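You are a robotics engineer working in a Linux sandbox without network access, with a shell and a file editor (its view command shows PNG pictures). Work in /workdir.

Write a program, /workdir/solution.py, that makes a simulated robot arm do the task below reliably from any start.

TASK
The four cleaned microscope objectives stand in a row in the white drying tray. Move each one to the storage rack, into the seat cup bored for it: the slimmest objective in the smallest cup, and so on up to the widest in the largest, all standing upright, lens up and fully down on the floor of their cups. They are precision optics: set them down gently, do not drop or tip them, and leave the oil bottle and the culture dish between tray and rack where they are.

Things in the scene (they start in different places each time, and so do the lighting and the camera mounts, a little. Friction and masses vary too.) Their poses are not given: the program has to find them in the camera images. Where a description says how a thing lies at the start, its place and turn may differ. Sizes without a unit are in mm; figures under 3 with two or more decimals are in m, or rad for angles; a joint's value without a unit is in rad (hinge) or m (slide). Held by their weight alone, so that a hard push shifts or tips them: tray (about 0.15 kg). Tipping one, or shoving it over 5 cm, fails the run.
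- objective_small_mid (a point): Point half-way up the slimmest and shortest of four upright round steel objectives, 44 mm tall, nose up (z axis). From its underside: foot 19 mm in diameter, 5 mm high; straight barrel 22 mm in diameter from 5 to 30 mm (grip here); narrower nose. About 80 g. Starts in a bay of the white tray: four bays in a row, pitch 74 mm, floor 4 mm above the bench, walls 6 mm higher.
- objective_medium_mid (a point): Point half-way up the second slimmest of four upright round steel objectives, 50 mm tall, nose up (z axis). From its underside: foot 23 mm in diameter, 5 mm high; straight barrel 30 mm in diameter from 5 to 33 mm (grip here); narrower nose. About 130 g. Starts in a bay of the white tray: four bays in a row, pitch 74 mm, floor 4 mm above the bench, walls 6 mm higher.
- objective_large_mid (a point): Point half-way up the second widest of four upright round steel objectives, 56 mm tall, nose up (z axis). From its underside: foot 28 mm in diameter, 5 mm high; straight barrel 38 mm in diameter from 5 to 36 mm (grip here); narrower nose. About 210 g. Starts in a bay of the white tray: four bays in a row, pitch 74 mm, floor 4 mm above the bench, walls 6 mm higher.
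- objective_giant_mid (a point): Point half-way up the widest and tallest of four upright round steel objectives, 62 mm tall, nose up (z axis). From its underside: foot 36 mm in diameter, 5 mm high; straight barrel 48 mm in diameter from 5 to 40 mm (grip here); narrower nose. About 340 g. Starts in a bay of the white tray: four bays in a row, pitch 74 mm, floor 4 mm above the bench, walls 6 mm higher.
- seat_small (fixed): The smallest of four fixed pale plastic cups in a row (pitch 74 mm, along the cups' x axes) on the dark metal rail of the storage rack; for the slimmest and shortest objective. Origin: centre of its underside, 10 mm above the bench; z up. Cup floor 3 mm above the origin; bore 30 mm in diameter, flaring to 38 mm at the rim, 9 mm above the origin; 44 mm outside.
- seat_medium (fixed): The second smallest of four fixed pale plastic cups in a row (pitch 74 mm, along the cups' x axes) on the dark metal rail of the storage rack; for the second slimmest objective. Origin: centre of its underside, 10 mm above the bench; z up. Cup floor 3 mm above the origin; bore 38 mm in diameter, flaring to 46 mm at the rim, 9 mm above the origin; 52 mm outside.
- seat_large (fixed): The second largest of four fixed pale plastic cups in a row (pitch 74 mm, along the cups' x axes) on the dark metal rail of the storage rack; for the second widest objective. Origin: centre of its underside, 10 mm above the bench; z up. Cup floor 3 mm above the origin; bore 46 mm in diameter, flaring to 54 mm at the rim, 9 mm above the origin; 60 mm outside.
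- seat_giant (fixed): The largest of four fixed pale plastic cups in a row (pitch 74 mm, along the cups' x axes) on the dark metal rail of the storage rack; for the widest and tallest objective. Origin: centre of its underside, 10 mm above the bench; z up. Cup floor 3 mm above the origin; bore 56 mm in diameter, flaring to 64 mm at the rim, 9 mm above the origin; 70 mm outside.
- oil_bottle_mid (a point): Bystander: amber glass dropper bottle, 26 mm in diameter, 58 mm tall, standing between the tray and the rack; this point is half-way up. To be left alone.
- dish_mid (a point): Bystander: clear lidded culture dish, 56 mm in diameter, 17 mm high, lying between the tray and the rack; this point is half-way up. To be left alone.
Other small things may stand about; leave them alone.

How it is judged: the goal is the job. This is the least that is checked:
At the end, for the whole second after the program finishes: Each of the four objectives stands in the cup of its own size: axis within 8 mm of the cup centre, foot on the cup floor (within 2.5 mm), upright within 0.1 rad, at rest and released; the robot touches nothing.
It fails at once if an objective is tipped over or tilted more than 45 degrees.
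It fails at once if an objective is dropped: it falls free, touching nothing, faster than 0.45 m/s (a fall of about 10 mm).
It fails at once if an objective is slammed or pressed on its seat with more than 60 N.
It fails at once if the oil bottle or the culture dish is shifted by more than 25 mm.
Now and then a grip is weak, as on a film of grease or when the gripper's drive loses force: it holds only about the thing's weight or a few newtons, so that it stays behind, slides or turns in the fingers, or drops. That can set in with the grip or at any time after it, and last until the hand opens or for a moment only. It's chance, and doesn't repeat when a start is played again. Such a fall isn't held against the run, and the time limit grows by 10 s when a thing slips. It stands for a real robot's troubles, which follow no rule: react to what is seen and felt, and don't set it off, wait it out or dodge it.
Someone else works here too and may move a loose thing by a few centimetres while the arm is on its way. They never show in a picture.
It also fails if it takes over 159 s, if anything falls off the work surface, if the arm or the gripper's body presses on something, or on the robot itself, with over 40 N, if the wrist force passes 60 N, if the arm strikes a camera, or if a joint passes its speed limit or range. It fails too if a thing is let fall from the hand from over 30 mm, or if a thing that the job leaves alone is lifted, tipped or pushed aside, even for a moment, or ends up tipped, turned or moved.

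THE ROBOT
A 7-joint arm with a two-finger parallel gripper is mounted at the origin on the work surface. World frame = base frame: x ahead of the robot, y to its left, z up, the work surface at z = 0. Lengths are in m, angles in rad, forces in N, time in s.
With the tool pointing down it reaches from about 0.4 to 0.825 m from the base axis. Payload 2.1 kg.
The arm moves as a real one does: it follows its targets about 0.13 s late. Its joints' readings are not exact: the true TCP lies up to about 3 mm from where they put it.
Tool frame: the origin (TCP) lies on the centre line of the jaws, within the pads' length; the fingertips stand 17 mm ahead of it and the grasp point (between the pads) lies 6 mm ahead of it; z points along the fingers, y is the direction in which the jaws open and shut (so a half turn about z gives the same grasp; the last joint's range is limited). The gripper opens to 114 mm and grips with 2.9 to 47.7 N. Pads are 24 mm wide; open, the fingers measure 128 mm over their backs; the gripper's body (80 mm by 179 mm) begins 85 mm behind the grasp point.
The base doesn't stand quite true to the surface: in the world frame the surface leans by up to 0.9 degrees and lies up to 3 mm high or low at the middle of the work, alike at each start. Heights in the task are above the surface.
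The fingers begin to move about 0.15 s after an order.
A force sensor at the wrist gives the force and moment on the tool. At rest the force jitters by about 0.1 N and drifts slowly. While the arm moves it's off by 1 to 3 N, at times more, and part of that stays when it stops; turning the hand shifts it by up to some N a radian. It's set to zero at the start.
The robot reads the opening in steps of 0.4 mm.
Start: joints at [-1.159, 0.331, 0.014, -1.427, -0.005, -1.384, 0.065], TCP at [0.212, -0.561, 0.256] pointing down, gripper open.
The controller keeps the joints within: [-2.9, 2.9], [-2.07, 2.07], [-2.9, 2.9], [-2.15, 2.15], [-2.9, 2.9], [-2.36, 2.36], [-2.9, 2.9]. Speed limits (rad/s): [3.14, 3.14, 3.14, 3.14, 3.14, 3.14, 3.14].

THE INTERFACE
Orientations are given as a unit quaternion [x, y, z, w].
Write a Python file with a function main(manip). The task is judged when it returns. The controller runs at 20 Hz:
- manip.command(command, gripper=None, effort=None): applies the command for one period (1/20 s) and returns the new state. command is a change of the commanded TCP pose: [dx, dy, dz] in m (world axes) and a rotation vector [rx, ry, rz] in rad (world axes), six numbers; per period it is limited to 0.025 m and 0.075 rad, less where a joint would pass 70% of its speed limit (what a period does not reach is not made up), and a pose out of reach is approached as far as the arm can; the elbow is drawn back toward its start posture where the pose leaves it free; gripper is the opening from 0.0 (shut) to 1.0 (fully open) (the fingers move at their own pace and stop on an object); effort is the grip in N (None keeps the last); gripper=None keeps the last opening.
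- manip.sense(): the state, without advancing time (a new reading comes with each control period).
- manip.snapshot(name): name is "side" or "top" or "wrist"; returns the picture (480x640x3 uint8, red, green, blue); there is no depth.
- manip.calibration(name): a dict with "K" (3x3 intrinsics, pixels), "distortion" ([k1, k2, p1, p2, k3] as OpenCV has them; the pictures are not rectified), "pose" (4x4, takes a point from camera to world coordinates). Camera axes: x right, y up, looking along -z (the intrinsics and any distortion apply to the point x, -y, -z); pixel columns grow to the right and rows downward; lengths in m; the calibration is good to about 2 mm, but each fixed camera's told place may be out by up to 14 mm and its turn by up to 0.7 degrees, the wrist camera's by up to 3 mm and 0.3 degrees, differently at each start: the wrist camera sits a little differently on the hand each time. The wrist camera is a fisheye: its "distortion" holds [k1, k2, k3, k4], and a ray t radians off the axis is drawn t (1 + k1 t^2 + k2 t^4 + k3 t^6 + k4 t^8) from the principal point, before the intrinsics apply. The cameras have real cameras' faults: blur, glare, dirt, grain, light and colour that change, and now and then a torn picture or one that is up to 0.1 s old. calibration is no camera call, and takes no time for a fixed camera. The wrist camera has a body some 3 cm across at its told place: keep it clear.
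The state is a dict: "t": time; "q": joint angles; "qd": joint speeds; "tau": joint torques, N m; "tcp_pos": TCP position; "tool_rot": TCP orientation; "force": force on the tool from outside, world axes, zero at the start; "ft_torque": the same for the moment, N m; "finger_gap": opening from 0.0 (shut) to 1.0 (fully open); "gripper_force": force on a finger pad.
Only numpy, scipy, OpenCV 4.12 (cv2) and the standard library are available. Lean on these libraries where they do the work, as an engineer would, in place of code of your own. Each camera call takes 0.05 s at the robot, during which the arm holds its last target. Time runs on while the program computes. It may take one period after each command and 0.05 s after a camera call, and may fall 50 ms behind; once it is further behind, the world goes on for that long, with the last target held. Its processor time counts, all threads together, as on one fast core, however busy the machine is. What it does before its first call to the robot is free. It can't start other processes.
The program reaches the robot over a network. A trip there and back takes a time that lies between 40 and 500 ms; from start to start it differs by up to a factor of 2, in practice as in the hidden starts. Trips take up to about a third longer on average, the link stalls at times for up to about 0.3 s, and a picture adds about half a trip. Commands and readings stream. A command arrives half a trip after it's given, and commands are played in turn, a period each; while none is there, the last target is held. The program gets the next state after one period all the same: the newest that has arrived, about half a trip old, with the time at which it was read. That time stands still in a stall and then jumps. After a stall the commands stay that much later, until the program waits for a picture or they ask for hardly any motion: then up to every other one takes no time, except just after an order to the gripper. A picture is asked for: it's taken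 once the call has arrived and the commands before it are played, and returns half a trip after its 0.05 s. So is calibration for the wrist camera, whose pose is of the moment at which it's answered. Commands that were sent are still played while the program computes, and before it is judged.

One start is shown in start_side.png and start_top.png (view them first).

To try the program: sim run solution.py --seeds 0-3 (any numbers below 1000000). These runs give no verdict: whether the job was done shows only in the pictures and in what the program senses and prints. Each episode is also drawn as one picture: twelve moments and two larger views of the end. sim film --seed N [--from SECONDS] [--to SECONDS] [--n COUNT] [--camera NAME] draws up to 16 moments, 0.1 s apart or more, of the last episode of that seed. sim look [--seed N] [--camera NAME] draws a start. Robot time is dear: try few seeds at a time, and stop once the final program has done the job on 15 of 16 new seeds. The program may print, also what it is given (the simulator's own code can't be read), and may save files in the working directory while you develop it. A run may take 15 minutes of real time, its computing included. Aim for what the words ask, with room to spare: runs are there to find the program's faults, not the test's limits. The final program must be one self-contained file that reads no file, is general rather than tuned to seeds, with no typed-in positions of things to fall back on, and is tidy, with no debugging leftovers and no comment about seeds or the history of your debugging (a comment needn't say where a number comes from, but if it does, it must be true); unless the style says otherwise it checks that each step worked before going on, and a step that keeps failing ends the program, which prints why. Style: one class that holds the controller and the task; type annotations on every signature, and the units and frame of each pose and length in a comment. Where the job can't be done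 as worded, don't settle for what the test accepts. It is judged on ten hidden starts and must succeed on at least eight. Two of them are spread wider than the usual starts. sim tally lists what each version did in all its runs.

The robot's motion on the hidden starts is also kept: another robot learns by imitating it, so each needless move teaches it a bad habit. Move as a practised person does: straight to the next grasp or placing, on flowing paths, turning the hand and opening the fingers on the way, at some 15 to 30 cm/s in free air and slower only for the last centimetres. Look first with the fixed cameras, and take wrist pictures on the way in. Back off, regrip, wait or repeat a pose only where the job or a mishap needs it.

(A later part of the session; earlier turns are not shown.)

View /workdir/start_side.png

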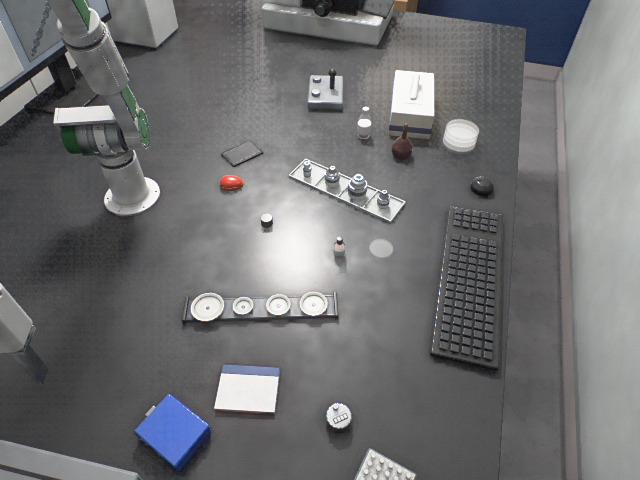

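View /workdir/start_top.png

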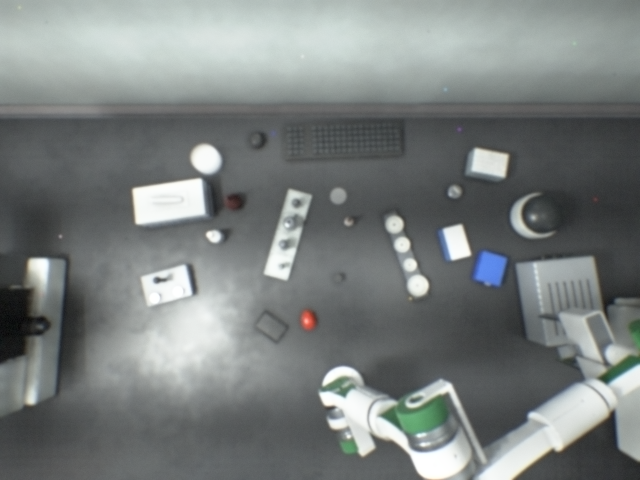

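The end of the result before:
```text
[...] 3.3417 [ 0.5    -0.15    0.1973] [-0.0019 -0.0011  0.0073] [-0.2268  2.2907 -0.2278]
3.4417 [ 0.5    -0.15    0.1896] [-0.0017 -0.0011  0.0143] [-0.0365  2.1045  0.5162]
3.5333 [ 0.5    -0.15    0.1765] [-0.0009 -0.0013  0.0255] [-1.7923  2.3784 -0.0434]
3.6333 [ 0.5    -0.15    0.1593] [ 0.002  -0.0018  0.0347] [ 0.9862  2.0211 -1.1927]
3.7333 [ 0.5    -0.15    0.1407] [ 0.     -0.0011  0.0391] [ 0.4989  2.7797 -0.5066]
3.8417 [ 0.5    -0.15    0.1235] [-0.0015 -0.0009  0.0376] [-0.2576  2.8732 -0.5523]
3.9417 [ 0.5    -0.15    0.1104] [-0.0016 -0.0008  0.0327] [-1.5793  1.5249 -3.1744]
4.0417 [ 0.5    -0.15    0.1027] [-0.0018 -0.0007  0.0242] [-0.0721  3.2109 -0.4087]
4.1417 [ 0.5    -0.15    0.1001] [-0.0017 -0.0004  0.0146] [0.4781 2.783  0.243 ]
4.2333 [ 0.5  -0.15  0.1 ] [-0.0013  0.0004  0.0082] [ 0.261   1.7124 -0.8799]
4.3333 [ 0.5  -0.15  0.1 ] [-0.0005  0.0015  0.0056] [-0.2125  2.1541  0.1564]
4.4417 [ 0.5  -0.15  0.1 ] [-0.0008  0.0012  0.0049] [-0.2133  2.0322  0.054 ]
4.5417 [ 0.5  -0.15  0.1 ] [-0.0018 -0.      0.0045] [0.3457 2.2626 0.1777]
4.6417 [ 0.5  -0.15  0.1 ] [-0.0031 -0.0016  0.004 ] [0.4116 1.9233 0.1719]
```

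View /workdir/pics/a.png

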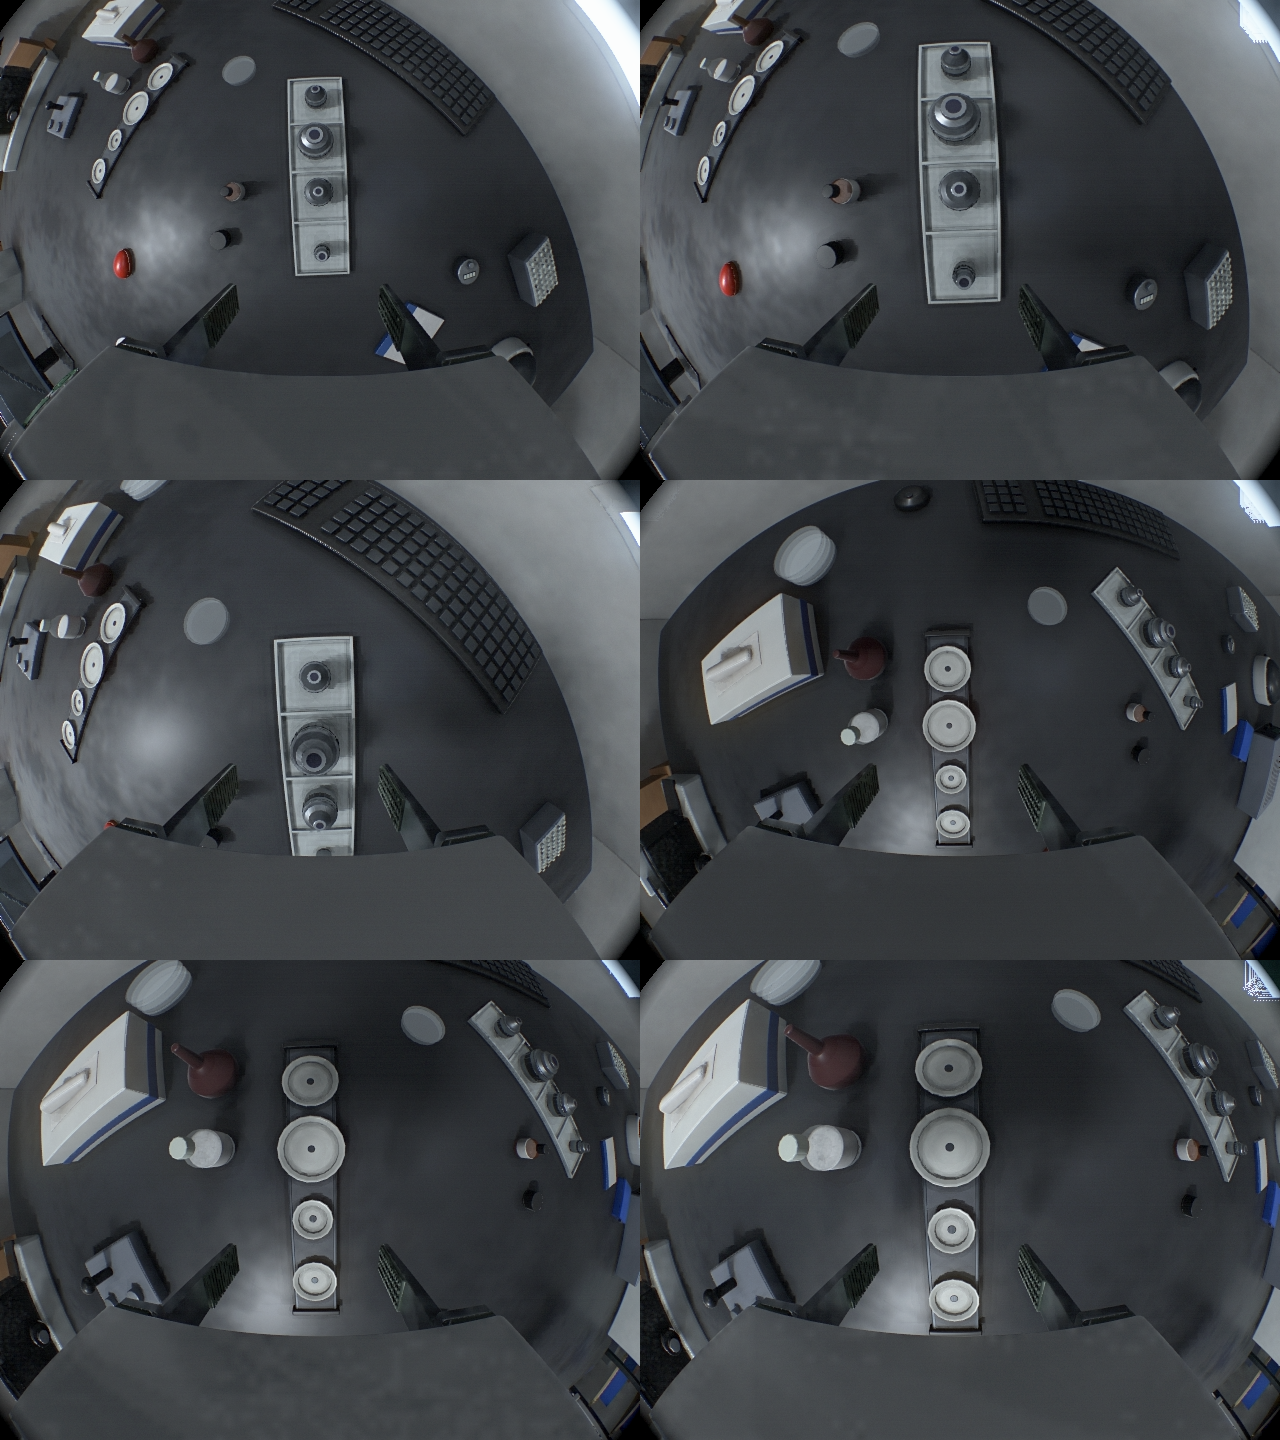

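```bash
cd /workdir; python3 -c "
import pickle,cv2,numpy as np,glob
l,s=pickle.load(open('data/p1.pkl','rb'));I=[x[0] for x in s]
z=lambda a,f:cv2.resize(a,None,fx=f,fy=f,interpolation=cv2.INTER_CUBIC)
g=lambda a:(255*(a/255.)**.7).astype('u1')
cv2.imwrite('pics/a.png',g(np.hstack([z(I[1][35:310,270:370],4),z(I[2][110:385,265:365],4),z(I[5][0:275,480:620],4)]))[...,::-1])
d=pickle.load(open(glob.glob('data/p0*')[0],'rb'))
cv2.imwrite('pics/b.png',z(d['side'][1][0][225:325,260:415],8)[...,::-1])
np.set_printoptions(precision=1,suppress=True)
for p,x in l[100:]: print(x['t'],p*1000,(x['tcp_pos']-p)*1000,x['force'])
"
```

View /workdir/pics/a.png

View /workdir/pics/b.png

```text
5.4583 [565.2 -90.7 100. ] [-39.3 -37.8   4.8] [-0.2  1.8 -0.2]
5.5083 [575.1 -81.7 100. ] [-40.1 -38.5   4.7] [-0.1  1.9  0.3]
5.5667 [584.1 -73.5 100. ] [-37.6 -36.2   4.7] [3.1 2.8 1. ]
5.6167 [592.1 -66.3 100. ] [-35.4 -33.9   4.7] [-0.6  3.4 -0.3]
5.6583 [598.6 -60.4 100. ] [-33.4 -31.2   4.7] [ 1.1  1.6 -0.6]
5.7083 [603.6 -55.8 100. ] [-28.2 -24.8   4.5] [-1.1  2.6 -2.9]
5.7583 [607.1 -52.7 100. ] [-21.3 -17.9   4.4] [-0.9  4.1 -0.8]
5.8083 [609.1 -50.9 100. ] [-15.2 -12.2   4.5] [-0.3  2.4 -0.6]
5.8583 [609.9 -50.1 100. ] [-10.3  -7.6   4.4] [0.7 2.1 0.2]
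5.9083 [610. -50. 100.] [-6.4 -3.6  4.3] [-0.6  3.5 -0.8]
5.9667 [610. -50. 100.] [-3.3 -0.3  4.3] [-1.   2.1 -0.6]
6.0167 [610. -50. 100.] [-1.8  1.4  4.3] [ 0.1  3.  -0.3]
6.0667 [610. -50. 100.] [-1.2  1.4  4.4] [0.4 2.1 0.3]
6.1083 [610. -50. 100.] [-1.1  0.9  4.5] [-0.1  2.7 -0.2]
6.1583 [610. -50. 100.] [-1.2  0.   4.6] [ 0.2  2.5 -0.5]
6.2083 [610. -50. 100.] [-1.4 -1.   4.6] [-0.4  2.6  0.2]
6.2667 [610. -50. 100.] [-1.6 -2.3  4.7] [-0.3  2.5  0.3]
6.3083 [610. -50. 100.] [-1.7 -3.4  4.7] [-0.   1.9 -0.4]
6.3667 [610. -50. 100.] [-2.1 -3.5  4.7] [-0.4  2.1 -0.6]
6.4083 [610. -50. 100.] [-2.3 -2.8  4.7] [-0.   2.7  0.3]
6.6833 [610. -50. 100.] [-2.1 -1.3  4.6] [-0.1  2.1 -0.2]
6.7417 [609.8 -49.6 100.1] [-1.9 -1.6  4.6] [0.1 2.1 0.1]
6.7833 [609.5 -48.8 100.2] [-1.5 -2.4  4.4] [-0.   2.2 -0.1]
6.8333 [608.8 -47.2 100.5] [-0.8 -3.9  4.1] [ 0.1  2.3 -0.4]
6.8833 [607.8 -44.7 101. ] [ 0.2 -6.2  3.7] [ 0.2  2.3 -0.2]
6.9333 [606.3 -41.2 101.6] [ 1.6 -9.2  3.1] [-0.4  2.2 -0.2]
6.9833 [604.3 -36.6 102.4] [  3.5 -12.8   2.3] [-0.   1.8 -0.1]
7.0333 [601.9 -30.9 103.5] [  6.  -16.8   1.3] [ 0.3  1.9 -0.2]
7.0833 [599.  -24.  104.7] [  8.9 -20.9   0.3] [0.8 2.  0. ]
7.1417 [595.5 -15.8 106.2] [ 10.  -24.5  -0.4] [-0.1  3.   0. ]
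7.1833 [591.6  -6.6 107.9] [ 12.1 -29.6  -1.3] [-1.   2.4 -1.2]
7.2333 [587.2   3.8 109.8] [ 14.  -34.   -2.1] [ 0.1  0.8 -1.7]
7.2833 [582.3  15.2 111.9] [ 15.8 -38.3  -2.8] [ 0.3 -0.5 -1. ]
7.3333 [577.1  27.6 114.1] [ 17.6 -42.3  -3.5] [-0.6  1.   0.6]
7.3917 [571.5  40.8 116.5] [ 18.6 -44.3  -3.8] [-0.6  0.3 -0.5]
7.4333 [565.6  54.8 119. ] [ 20.9 -49.3  -4.7] [0.6 1.7 0.5]
7.4833 [559.4  69.3 121.7] [ 22.4 -52.2  -5.3] [0.7 1.1 0.7]
7.525 [553.   84.3 124.4] [ 24.6 -56.7  -6. ] [-0.8  0.6 -0.9]
7.5917 [546.6  99.6 127.2] [ 23.7 -54.1  -5.5] [-0.8  1.4 -1. ]
7.6333 [540. 115. 130.] [ 25.3 -57.7  -6.1] [-1.3  1.2 -0.2]
7.6917 [533.4 130.4 132.8] [ 24.8 -56.   -5.8] [-0.3 -0.5  0.3]
7.7333 [527.  145.7 135.6] [ 26.  -58.7  -6.2] [-1.   0.1  2.4]
7.7833 [520.6 160.7 138.3] [ 25.9 -58.3  -6.1] [-0.4 -0.6  1.8]
7.8417 [514.4 175.2 141. ] [ 24.4 -54.7  -5.5] [-1.4  3.9  1.6]
7.8833 [508.5 189.2 143.5] [ 24.9 -55.8  -5.7] [ 0.6  2.8 -1. ]
7.9333 [502.9 202.4 145.9] [ 24.  -53.8  -5.3] [0.1 0.2 1.3]
7.9917 [497.7 214.8 148.1] [ 21.7 -48.6  -4.4] [-0.9  2.4  2.2]
8.0333 [492.8 226.2 150.2] [ 21.2 -47.5  -4.3] [-1.5  4.5 -0.4]
8.0833 [488.4 236.6 152.1] [ 19.5 -44.5  -3.9] [-0.6  2.2  0.6]
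8.1417 [484.5 245.8 153.8] [ 15.9 -39.2  -3.7] [0.7 1.8 0.9]
8.1917 [481.  254.  155.3] [ 13.  -35.9  -3.8] [ 0.2  3.6 -1.7]
8.2333 [478.1 260.9 156.5] [ 11.3 -34.   -3.7] [-0.5  2.6 -1.3]
8.2917 [475.7 266.6 157.6] [  8.3 -28.3  -2.7] [-1.4  2.6  1.3]
8.3333 [473.7 271.2 158.4] [  7.  -25.4  -2.2] [-0.7  1.3  0.1]
8.3917 [472.2 274.7 159. ] [  4.8 -19.6  -1.2] [0.4 1.3 0.6]
8.4417 [471.2 277.2 159.5] [  3.5 -15.2  -0.3] [ 0.1  1.7 -0.6]
8.4833 [470.5 278.8 159.8] [  2.4 -12.2   0.4] [ 1.1  2.4 -1.1]
8.5417 [470.2 279.6 159.9] [ 0.4 -7.7  1.4] [ 0.2  2.4 -1. ]
8.5833 [470. 280. 160.] [-0.8 -5.1  2.1] [ 0.6  2.4 -0.6]
8.6417 [470. 280. 160.] [-2.1 -2.   2.9] [-0.1  1.8 -0.1]
8.6917 [470. 280. 160.] [-2.6 -0.6  3.5] [ 0.3  1.4 -0.6]
8.7333 [470. 280. 160.] [-2.6 -0.3  4. ] [ 0.8  1.4 -0.5]
8.7833 [470. 280. 160.] [-2.4 -0.3  4.4] [ 0.8  1.6 -0.4]
8.8417 [470. 280. 160.] [-2.1 -0.7  4.7] [0.6 1.  0.1]
8.875 [470. 280. 160.] [-2.  -0.8  4.9] [0.4 1.2 0.1]
8.9417 [470. 280. 160.] [-1.7 -1.2  5.2] [ 0.1  1.4 -0.4]
8.9833 [470. 280. 160.] [-1.5 -1.5  5.3] [ 0.3  1.4 -0.3]
9.0333 [470. 280. 160.] [-1.3 -1.8  5.4] [ 0.6  1.1 -0.4]
9.0833 [470. 280. 160.] [-1.1 -2.1  5.4] [ 0.7  1.1 -0.3]
9.1333 [470. 280. 160.] [-0.9 -2.5  5.2] [0.4 1.3 0. ]
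9.4083 [469.9 280.  159.9] [-1.4 -1.5  4.8] [ 0.4  1.7 -0.2]
9.4583 [469.4 280.1 159.5] [-1.  -1.4  5.2] [ 0.5  1.5 -0.4]
9.5167 [468.1 280.3 158.4] [ 0.2 -1.5  6.3] [ 0.5  1.4 -0. ]
9.5583 [465.9 280.6 156.5] [ 2.3 -1.7  8.1] [0.8 1.5 0.1]
9.6083 [462.8 281.  153.8] [ 5.3 -2.  10.9] [0.4 1.5 0.1]
9.6583 [458.6 281.6 150.2] [ 9.3 -2.  14.3] [0.7 0.9 0.5]
9.7083 [453.5 282.4 145.9] [13.6 -1.8 16.9] [1.8 2.1 1. ]
9.7667 [447.8 283.2 141. ] [15.6 -2.5 18. ] [0.8 1.3 0.9]
9.8083 [441.5 284.1 135.6] [18.8 -3.1 20.6] [1.8 0.6 1.4]
9.8667 [435. 285. 130.] [20.1 -3.5 21.8] [1.8 1.3 0.7]
9.9083 [428.5 285.9 124.4] [22.2 -3.9 23.8] [ 0.7  1.3 -0.2]
9.9583 [422.2 286.8 119. ] [22.7 -4.  24.4] [ 0.   1.5 -0.5]
10.0083 [416.5 287.6 114.1] [22.2 -3.9 24.1] [1.1 1.6 0.3]
10.0583 [411.4 288.4 109.8] [20.8 -3.6 23.1] [1.7 2.1 0.8]
10.1 [407.2 289.  106.2] [19.7 -3.4 22.2] [ 2.4  1.4 -0.1]
10.1583 [404.1 289.4 103.5] [15.6 -2.9 19. ] [-0.1  1.3  0.9]
10.2083 [401.9 289.7 101.6] [11.8 -2.5 16.2] [0.9 0.7 1.3]
10.2667 [400.6 289.9 100.5] [ 6.4 -1.9 12.7] [1.7 0.4 1.3]
10.3167 [400.1 290.  100.1] [ 2.3 -1.2  9.9] [ 1.   0.8 -0.4]
10.3667 [400. 290. 100.] [ 0.3 -1.   7.7] [0.8 1.  0.3]
10.4167 [400. 290. 100.] [-1.2 -0.9  6.2] [ 0.2  1.4 -0.4]
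10.4583 [400. 290. 100.] [-1.8 -0.9  5.5] [0.7 1.5 0.2]
10.5167 [400. 290. 100.] [-2.1 -0.9  5. ] [ 0.9  1.2 -0. ]
10.5667 [400. 290. 100.] [-2.  -1.1  4.8] [ 0.7  1.7 -0.3]
10.6083 [400. 290. 100.] [-1.9 -1.1  4.8] [ 1.   1.6 -0.2]
10.6667 [400. 290. 100.] [-1.8 -1.2  4.9] [0.6 1.6 0. ]
10.7167 [400. 290. 100.] [-1.8 -1.3  4.9] [ 0.5  1.4 -0. ]
10.7667 [400. 290. 100.] [-1.8 -1.4  4.9] [ 0.7  1.4 -0.2]
10.8167 [400. 290. 100.] [-1.8 -1.5  4.9] [ 0.7  1.6 -0.1]
10.8667 [400. 290. 100.] [-1.9 -1.6  4.9] [ 0.6  1.5 -0.1]
11.1333 [400. 290. 100.] [-2.2 -1.6  5.1] [ 0.8  1.6 -0. ]
11.175 [400.  290.   99.7] [-2.2 -1.6  5.4] [ 0.8  1.5 -0.1]
11.2333 [400.  290.   98.9] [-2.3 -1.6  6. ] [0.8 1.5 0.1]
11.275 [400.  290.   97.7] [-2.3 -1.6  7.1] [ 0.8  1.7 -0.1]
11.325 [400.  290.   95.9] [-2.3 -1.6  8.6] [ 0.8  1.7 -0.1]
11.375 [400.  290.   93.5] [-2.1 -1.4 10.4] [1.  1.6 0.2]
11.4333 [400.  290.   90.6] [-1.7 -1.  12.3] [ 0.2  0.9 -0.4]
11.475 [400.  290.   87.3] [-1.2 -0.6 14.7] [ 0.8  1.  -0.5]
11.525 [400.  290.   83.7] [-0.4  0.1 16.7] [ 0.8  0.6 -0.2]
11.575 [400. 290.  80.] [ 0.2  0.6 17.9] [0.3 1.4 0.1]
11.6333 [400.  290.   76.3] [ 0.4  0.8 17.9] [-0.3  1.1  0.1]
11.675 [400.  290.   72.7] [ 0.1  0.6 18.5] [ 0.1  0.6 -0.5]
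11.7333 [400.  290.   69.4] [-0.4  0.1 17.4] [0.8 0.7 0. ]
11.775 [400.  290.   66.5] [-0.8 -0.2 17.1] [ 0.6  1.4 -0.1]
11.825 [400.  290.   64.1] [-1.2 -0.6 15.9] [0.8 1.8 0.3]
11.875 [400.  290.   62.3] [-1.5 -0.9 14.4] [-0.2  1.5  0.7]
11.9333 [400.  290.   61.1] [-1.7 -1.  12.2] [1.  1.  0.6]
11.975 [400.  290.   60.3] [-1.7 -1.1 10.7] [0.9 0.  0.3]
12.0167 [400. 290.  60.] [-1.7 -1.2  9.1] [ 1.9  0.8 -0.4]
12.075 [400. 290.  60.] [-1.7 -1.3  7.1] [ 1.1  1.7 -0.8]
12.125 [400. 290.  60.] [-1.6 -1.4  5.9] [ 1.   1.5 -0.5]
12.175 [400. 290.  60.] [-1.5 -1.5  5.3] [ 0.4  1.5 -0.1]
12.2333 [400. 290.  60.] [-1.4 -1.6  4.9] [0.4 1.8 0. ]
12.2833 [400. 290.  60.] [-1.2 -1.7  4.8] [ 0.6  1.5 -0.1]
12.325 [400. 290.  60.] [-1.2 -1.9  4.7] [0.8 1.3 0. ]
12.3833 [400. 290.  60.] [-1.2 -2.   4.6] [ 0.6  1.2 -0.1]
12.425 [400. 290.  60.] [-1.4 -1.8  4.6] [0.4 1.3 0.4]
12.4833 [400. 290.  60.] [-1.6 -1.7  4.5] [0.2 1.5 0.4]
12.525 [400. 290.  60.] [-1.8 -1.6  4.5] [0.4 1.4 0.5]
12.575 [400. 290.  60.] [-1.9 -1.6  4.4] [0.6 1.6 0.5]
```

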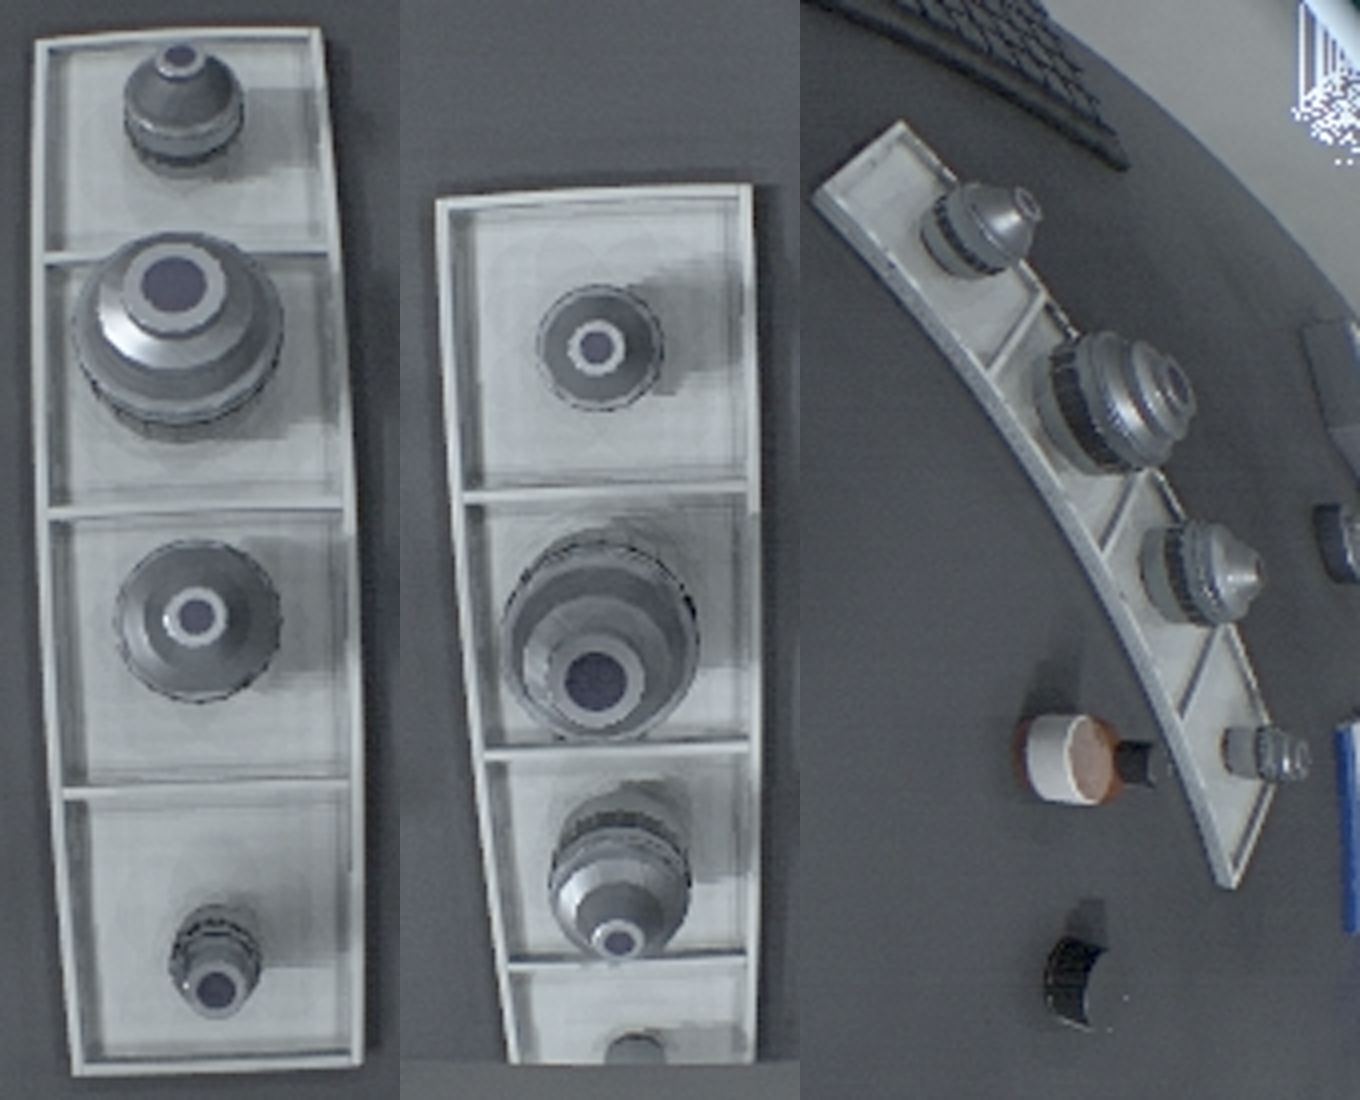

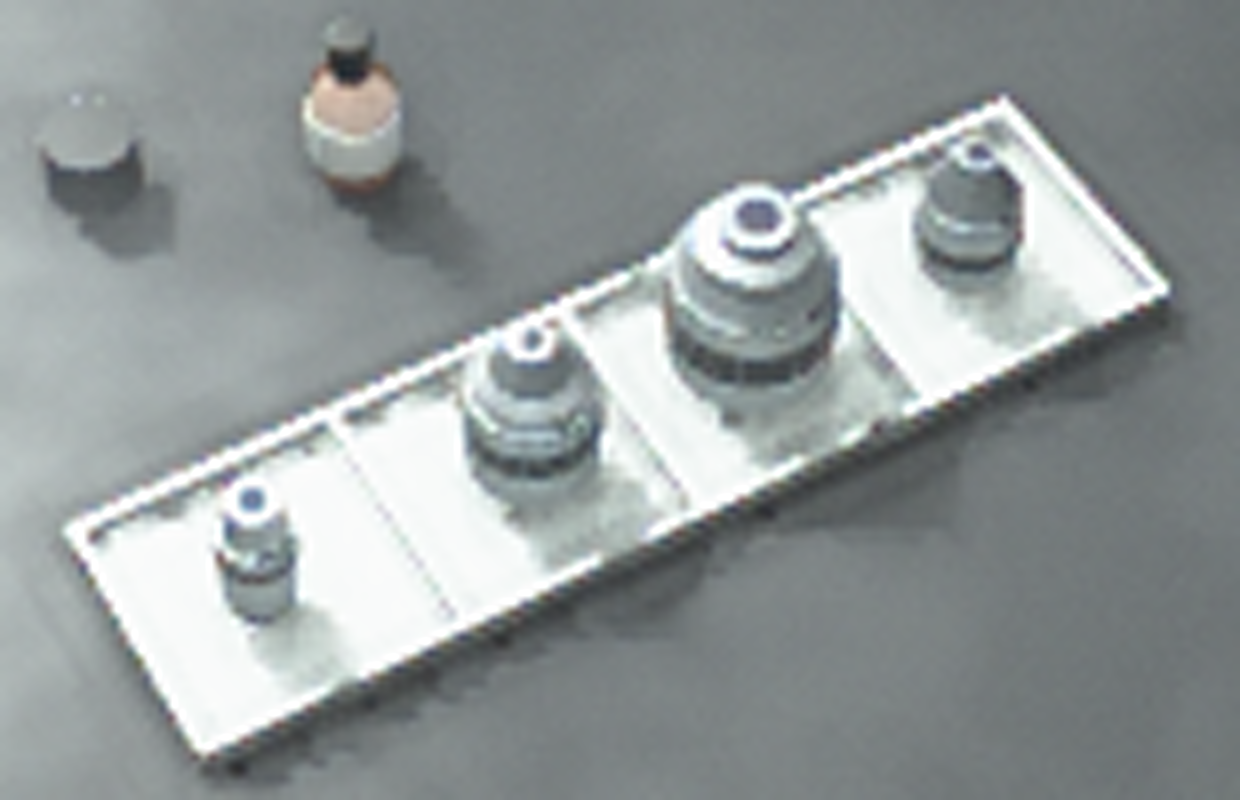

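```bash
cd /workdir; mkdir -p data/look; for s in $(seq 0 29); do for c in side top; do f=$(sim look --seed $s --camera $c | sed 's/picture: //'); mv $f data/look/${c}_$s.png; done; done; python3 -c "
import cv2,numpy as np
I=[cv2.imread(f'data/look/side_{s}.png')[90:390,150:470] for s in range(30)]
cv2.imwrite('pics/a.png',np.vstack([np.hstack(I[i:i+6]) for i in range(0,30,6)]))
I=[cv2.resize(cv2.imread(f'data/look/top_{s}.png')[120:360,200:480],None,fx=1.15,fy=1.15) for s in range(30)]
cv2.imwrite('pics/b.png',np.vstack([np.hstack(I[i:i+6]) for i in range(0,30,6)]))"
```

View /workdir/pics/a.png

View /workdir/pics/b.png

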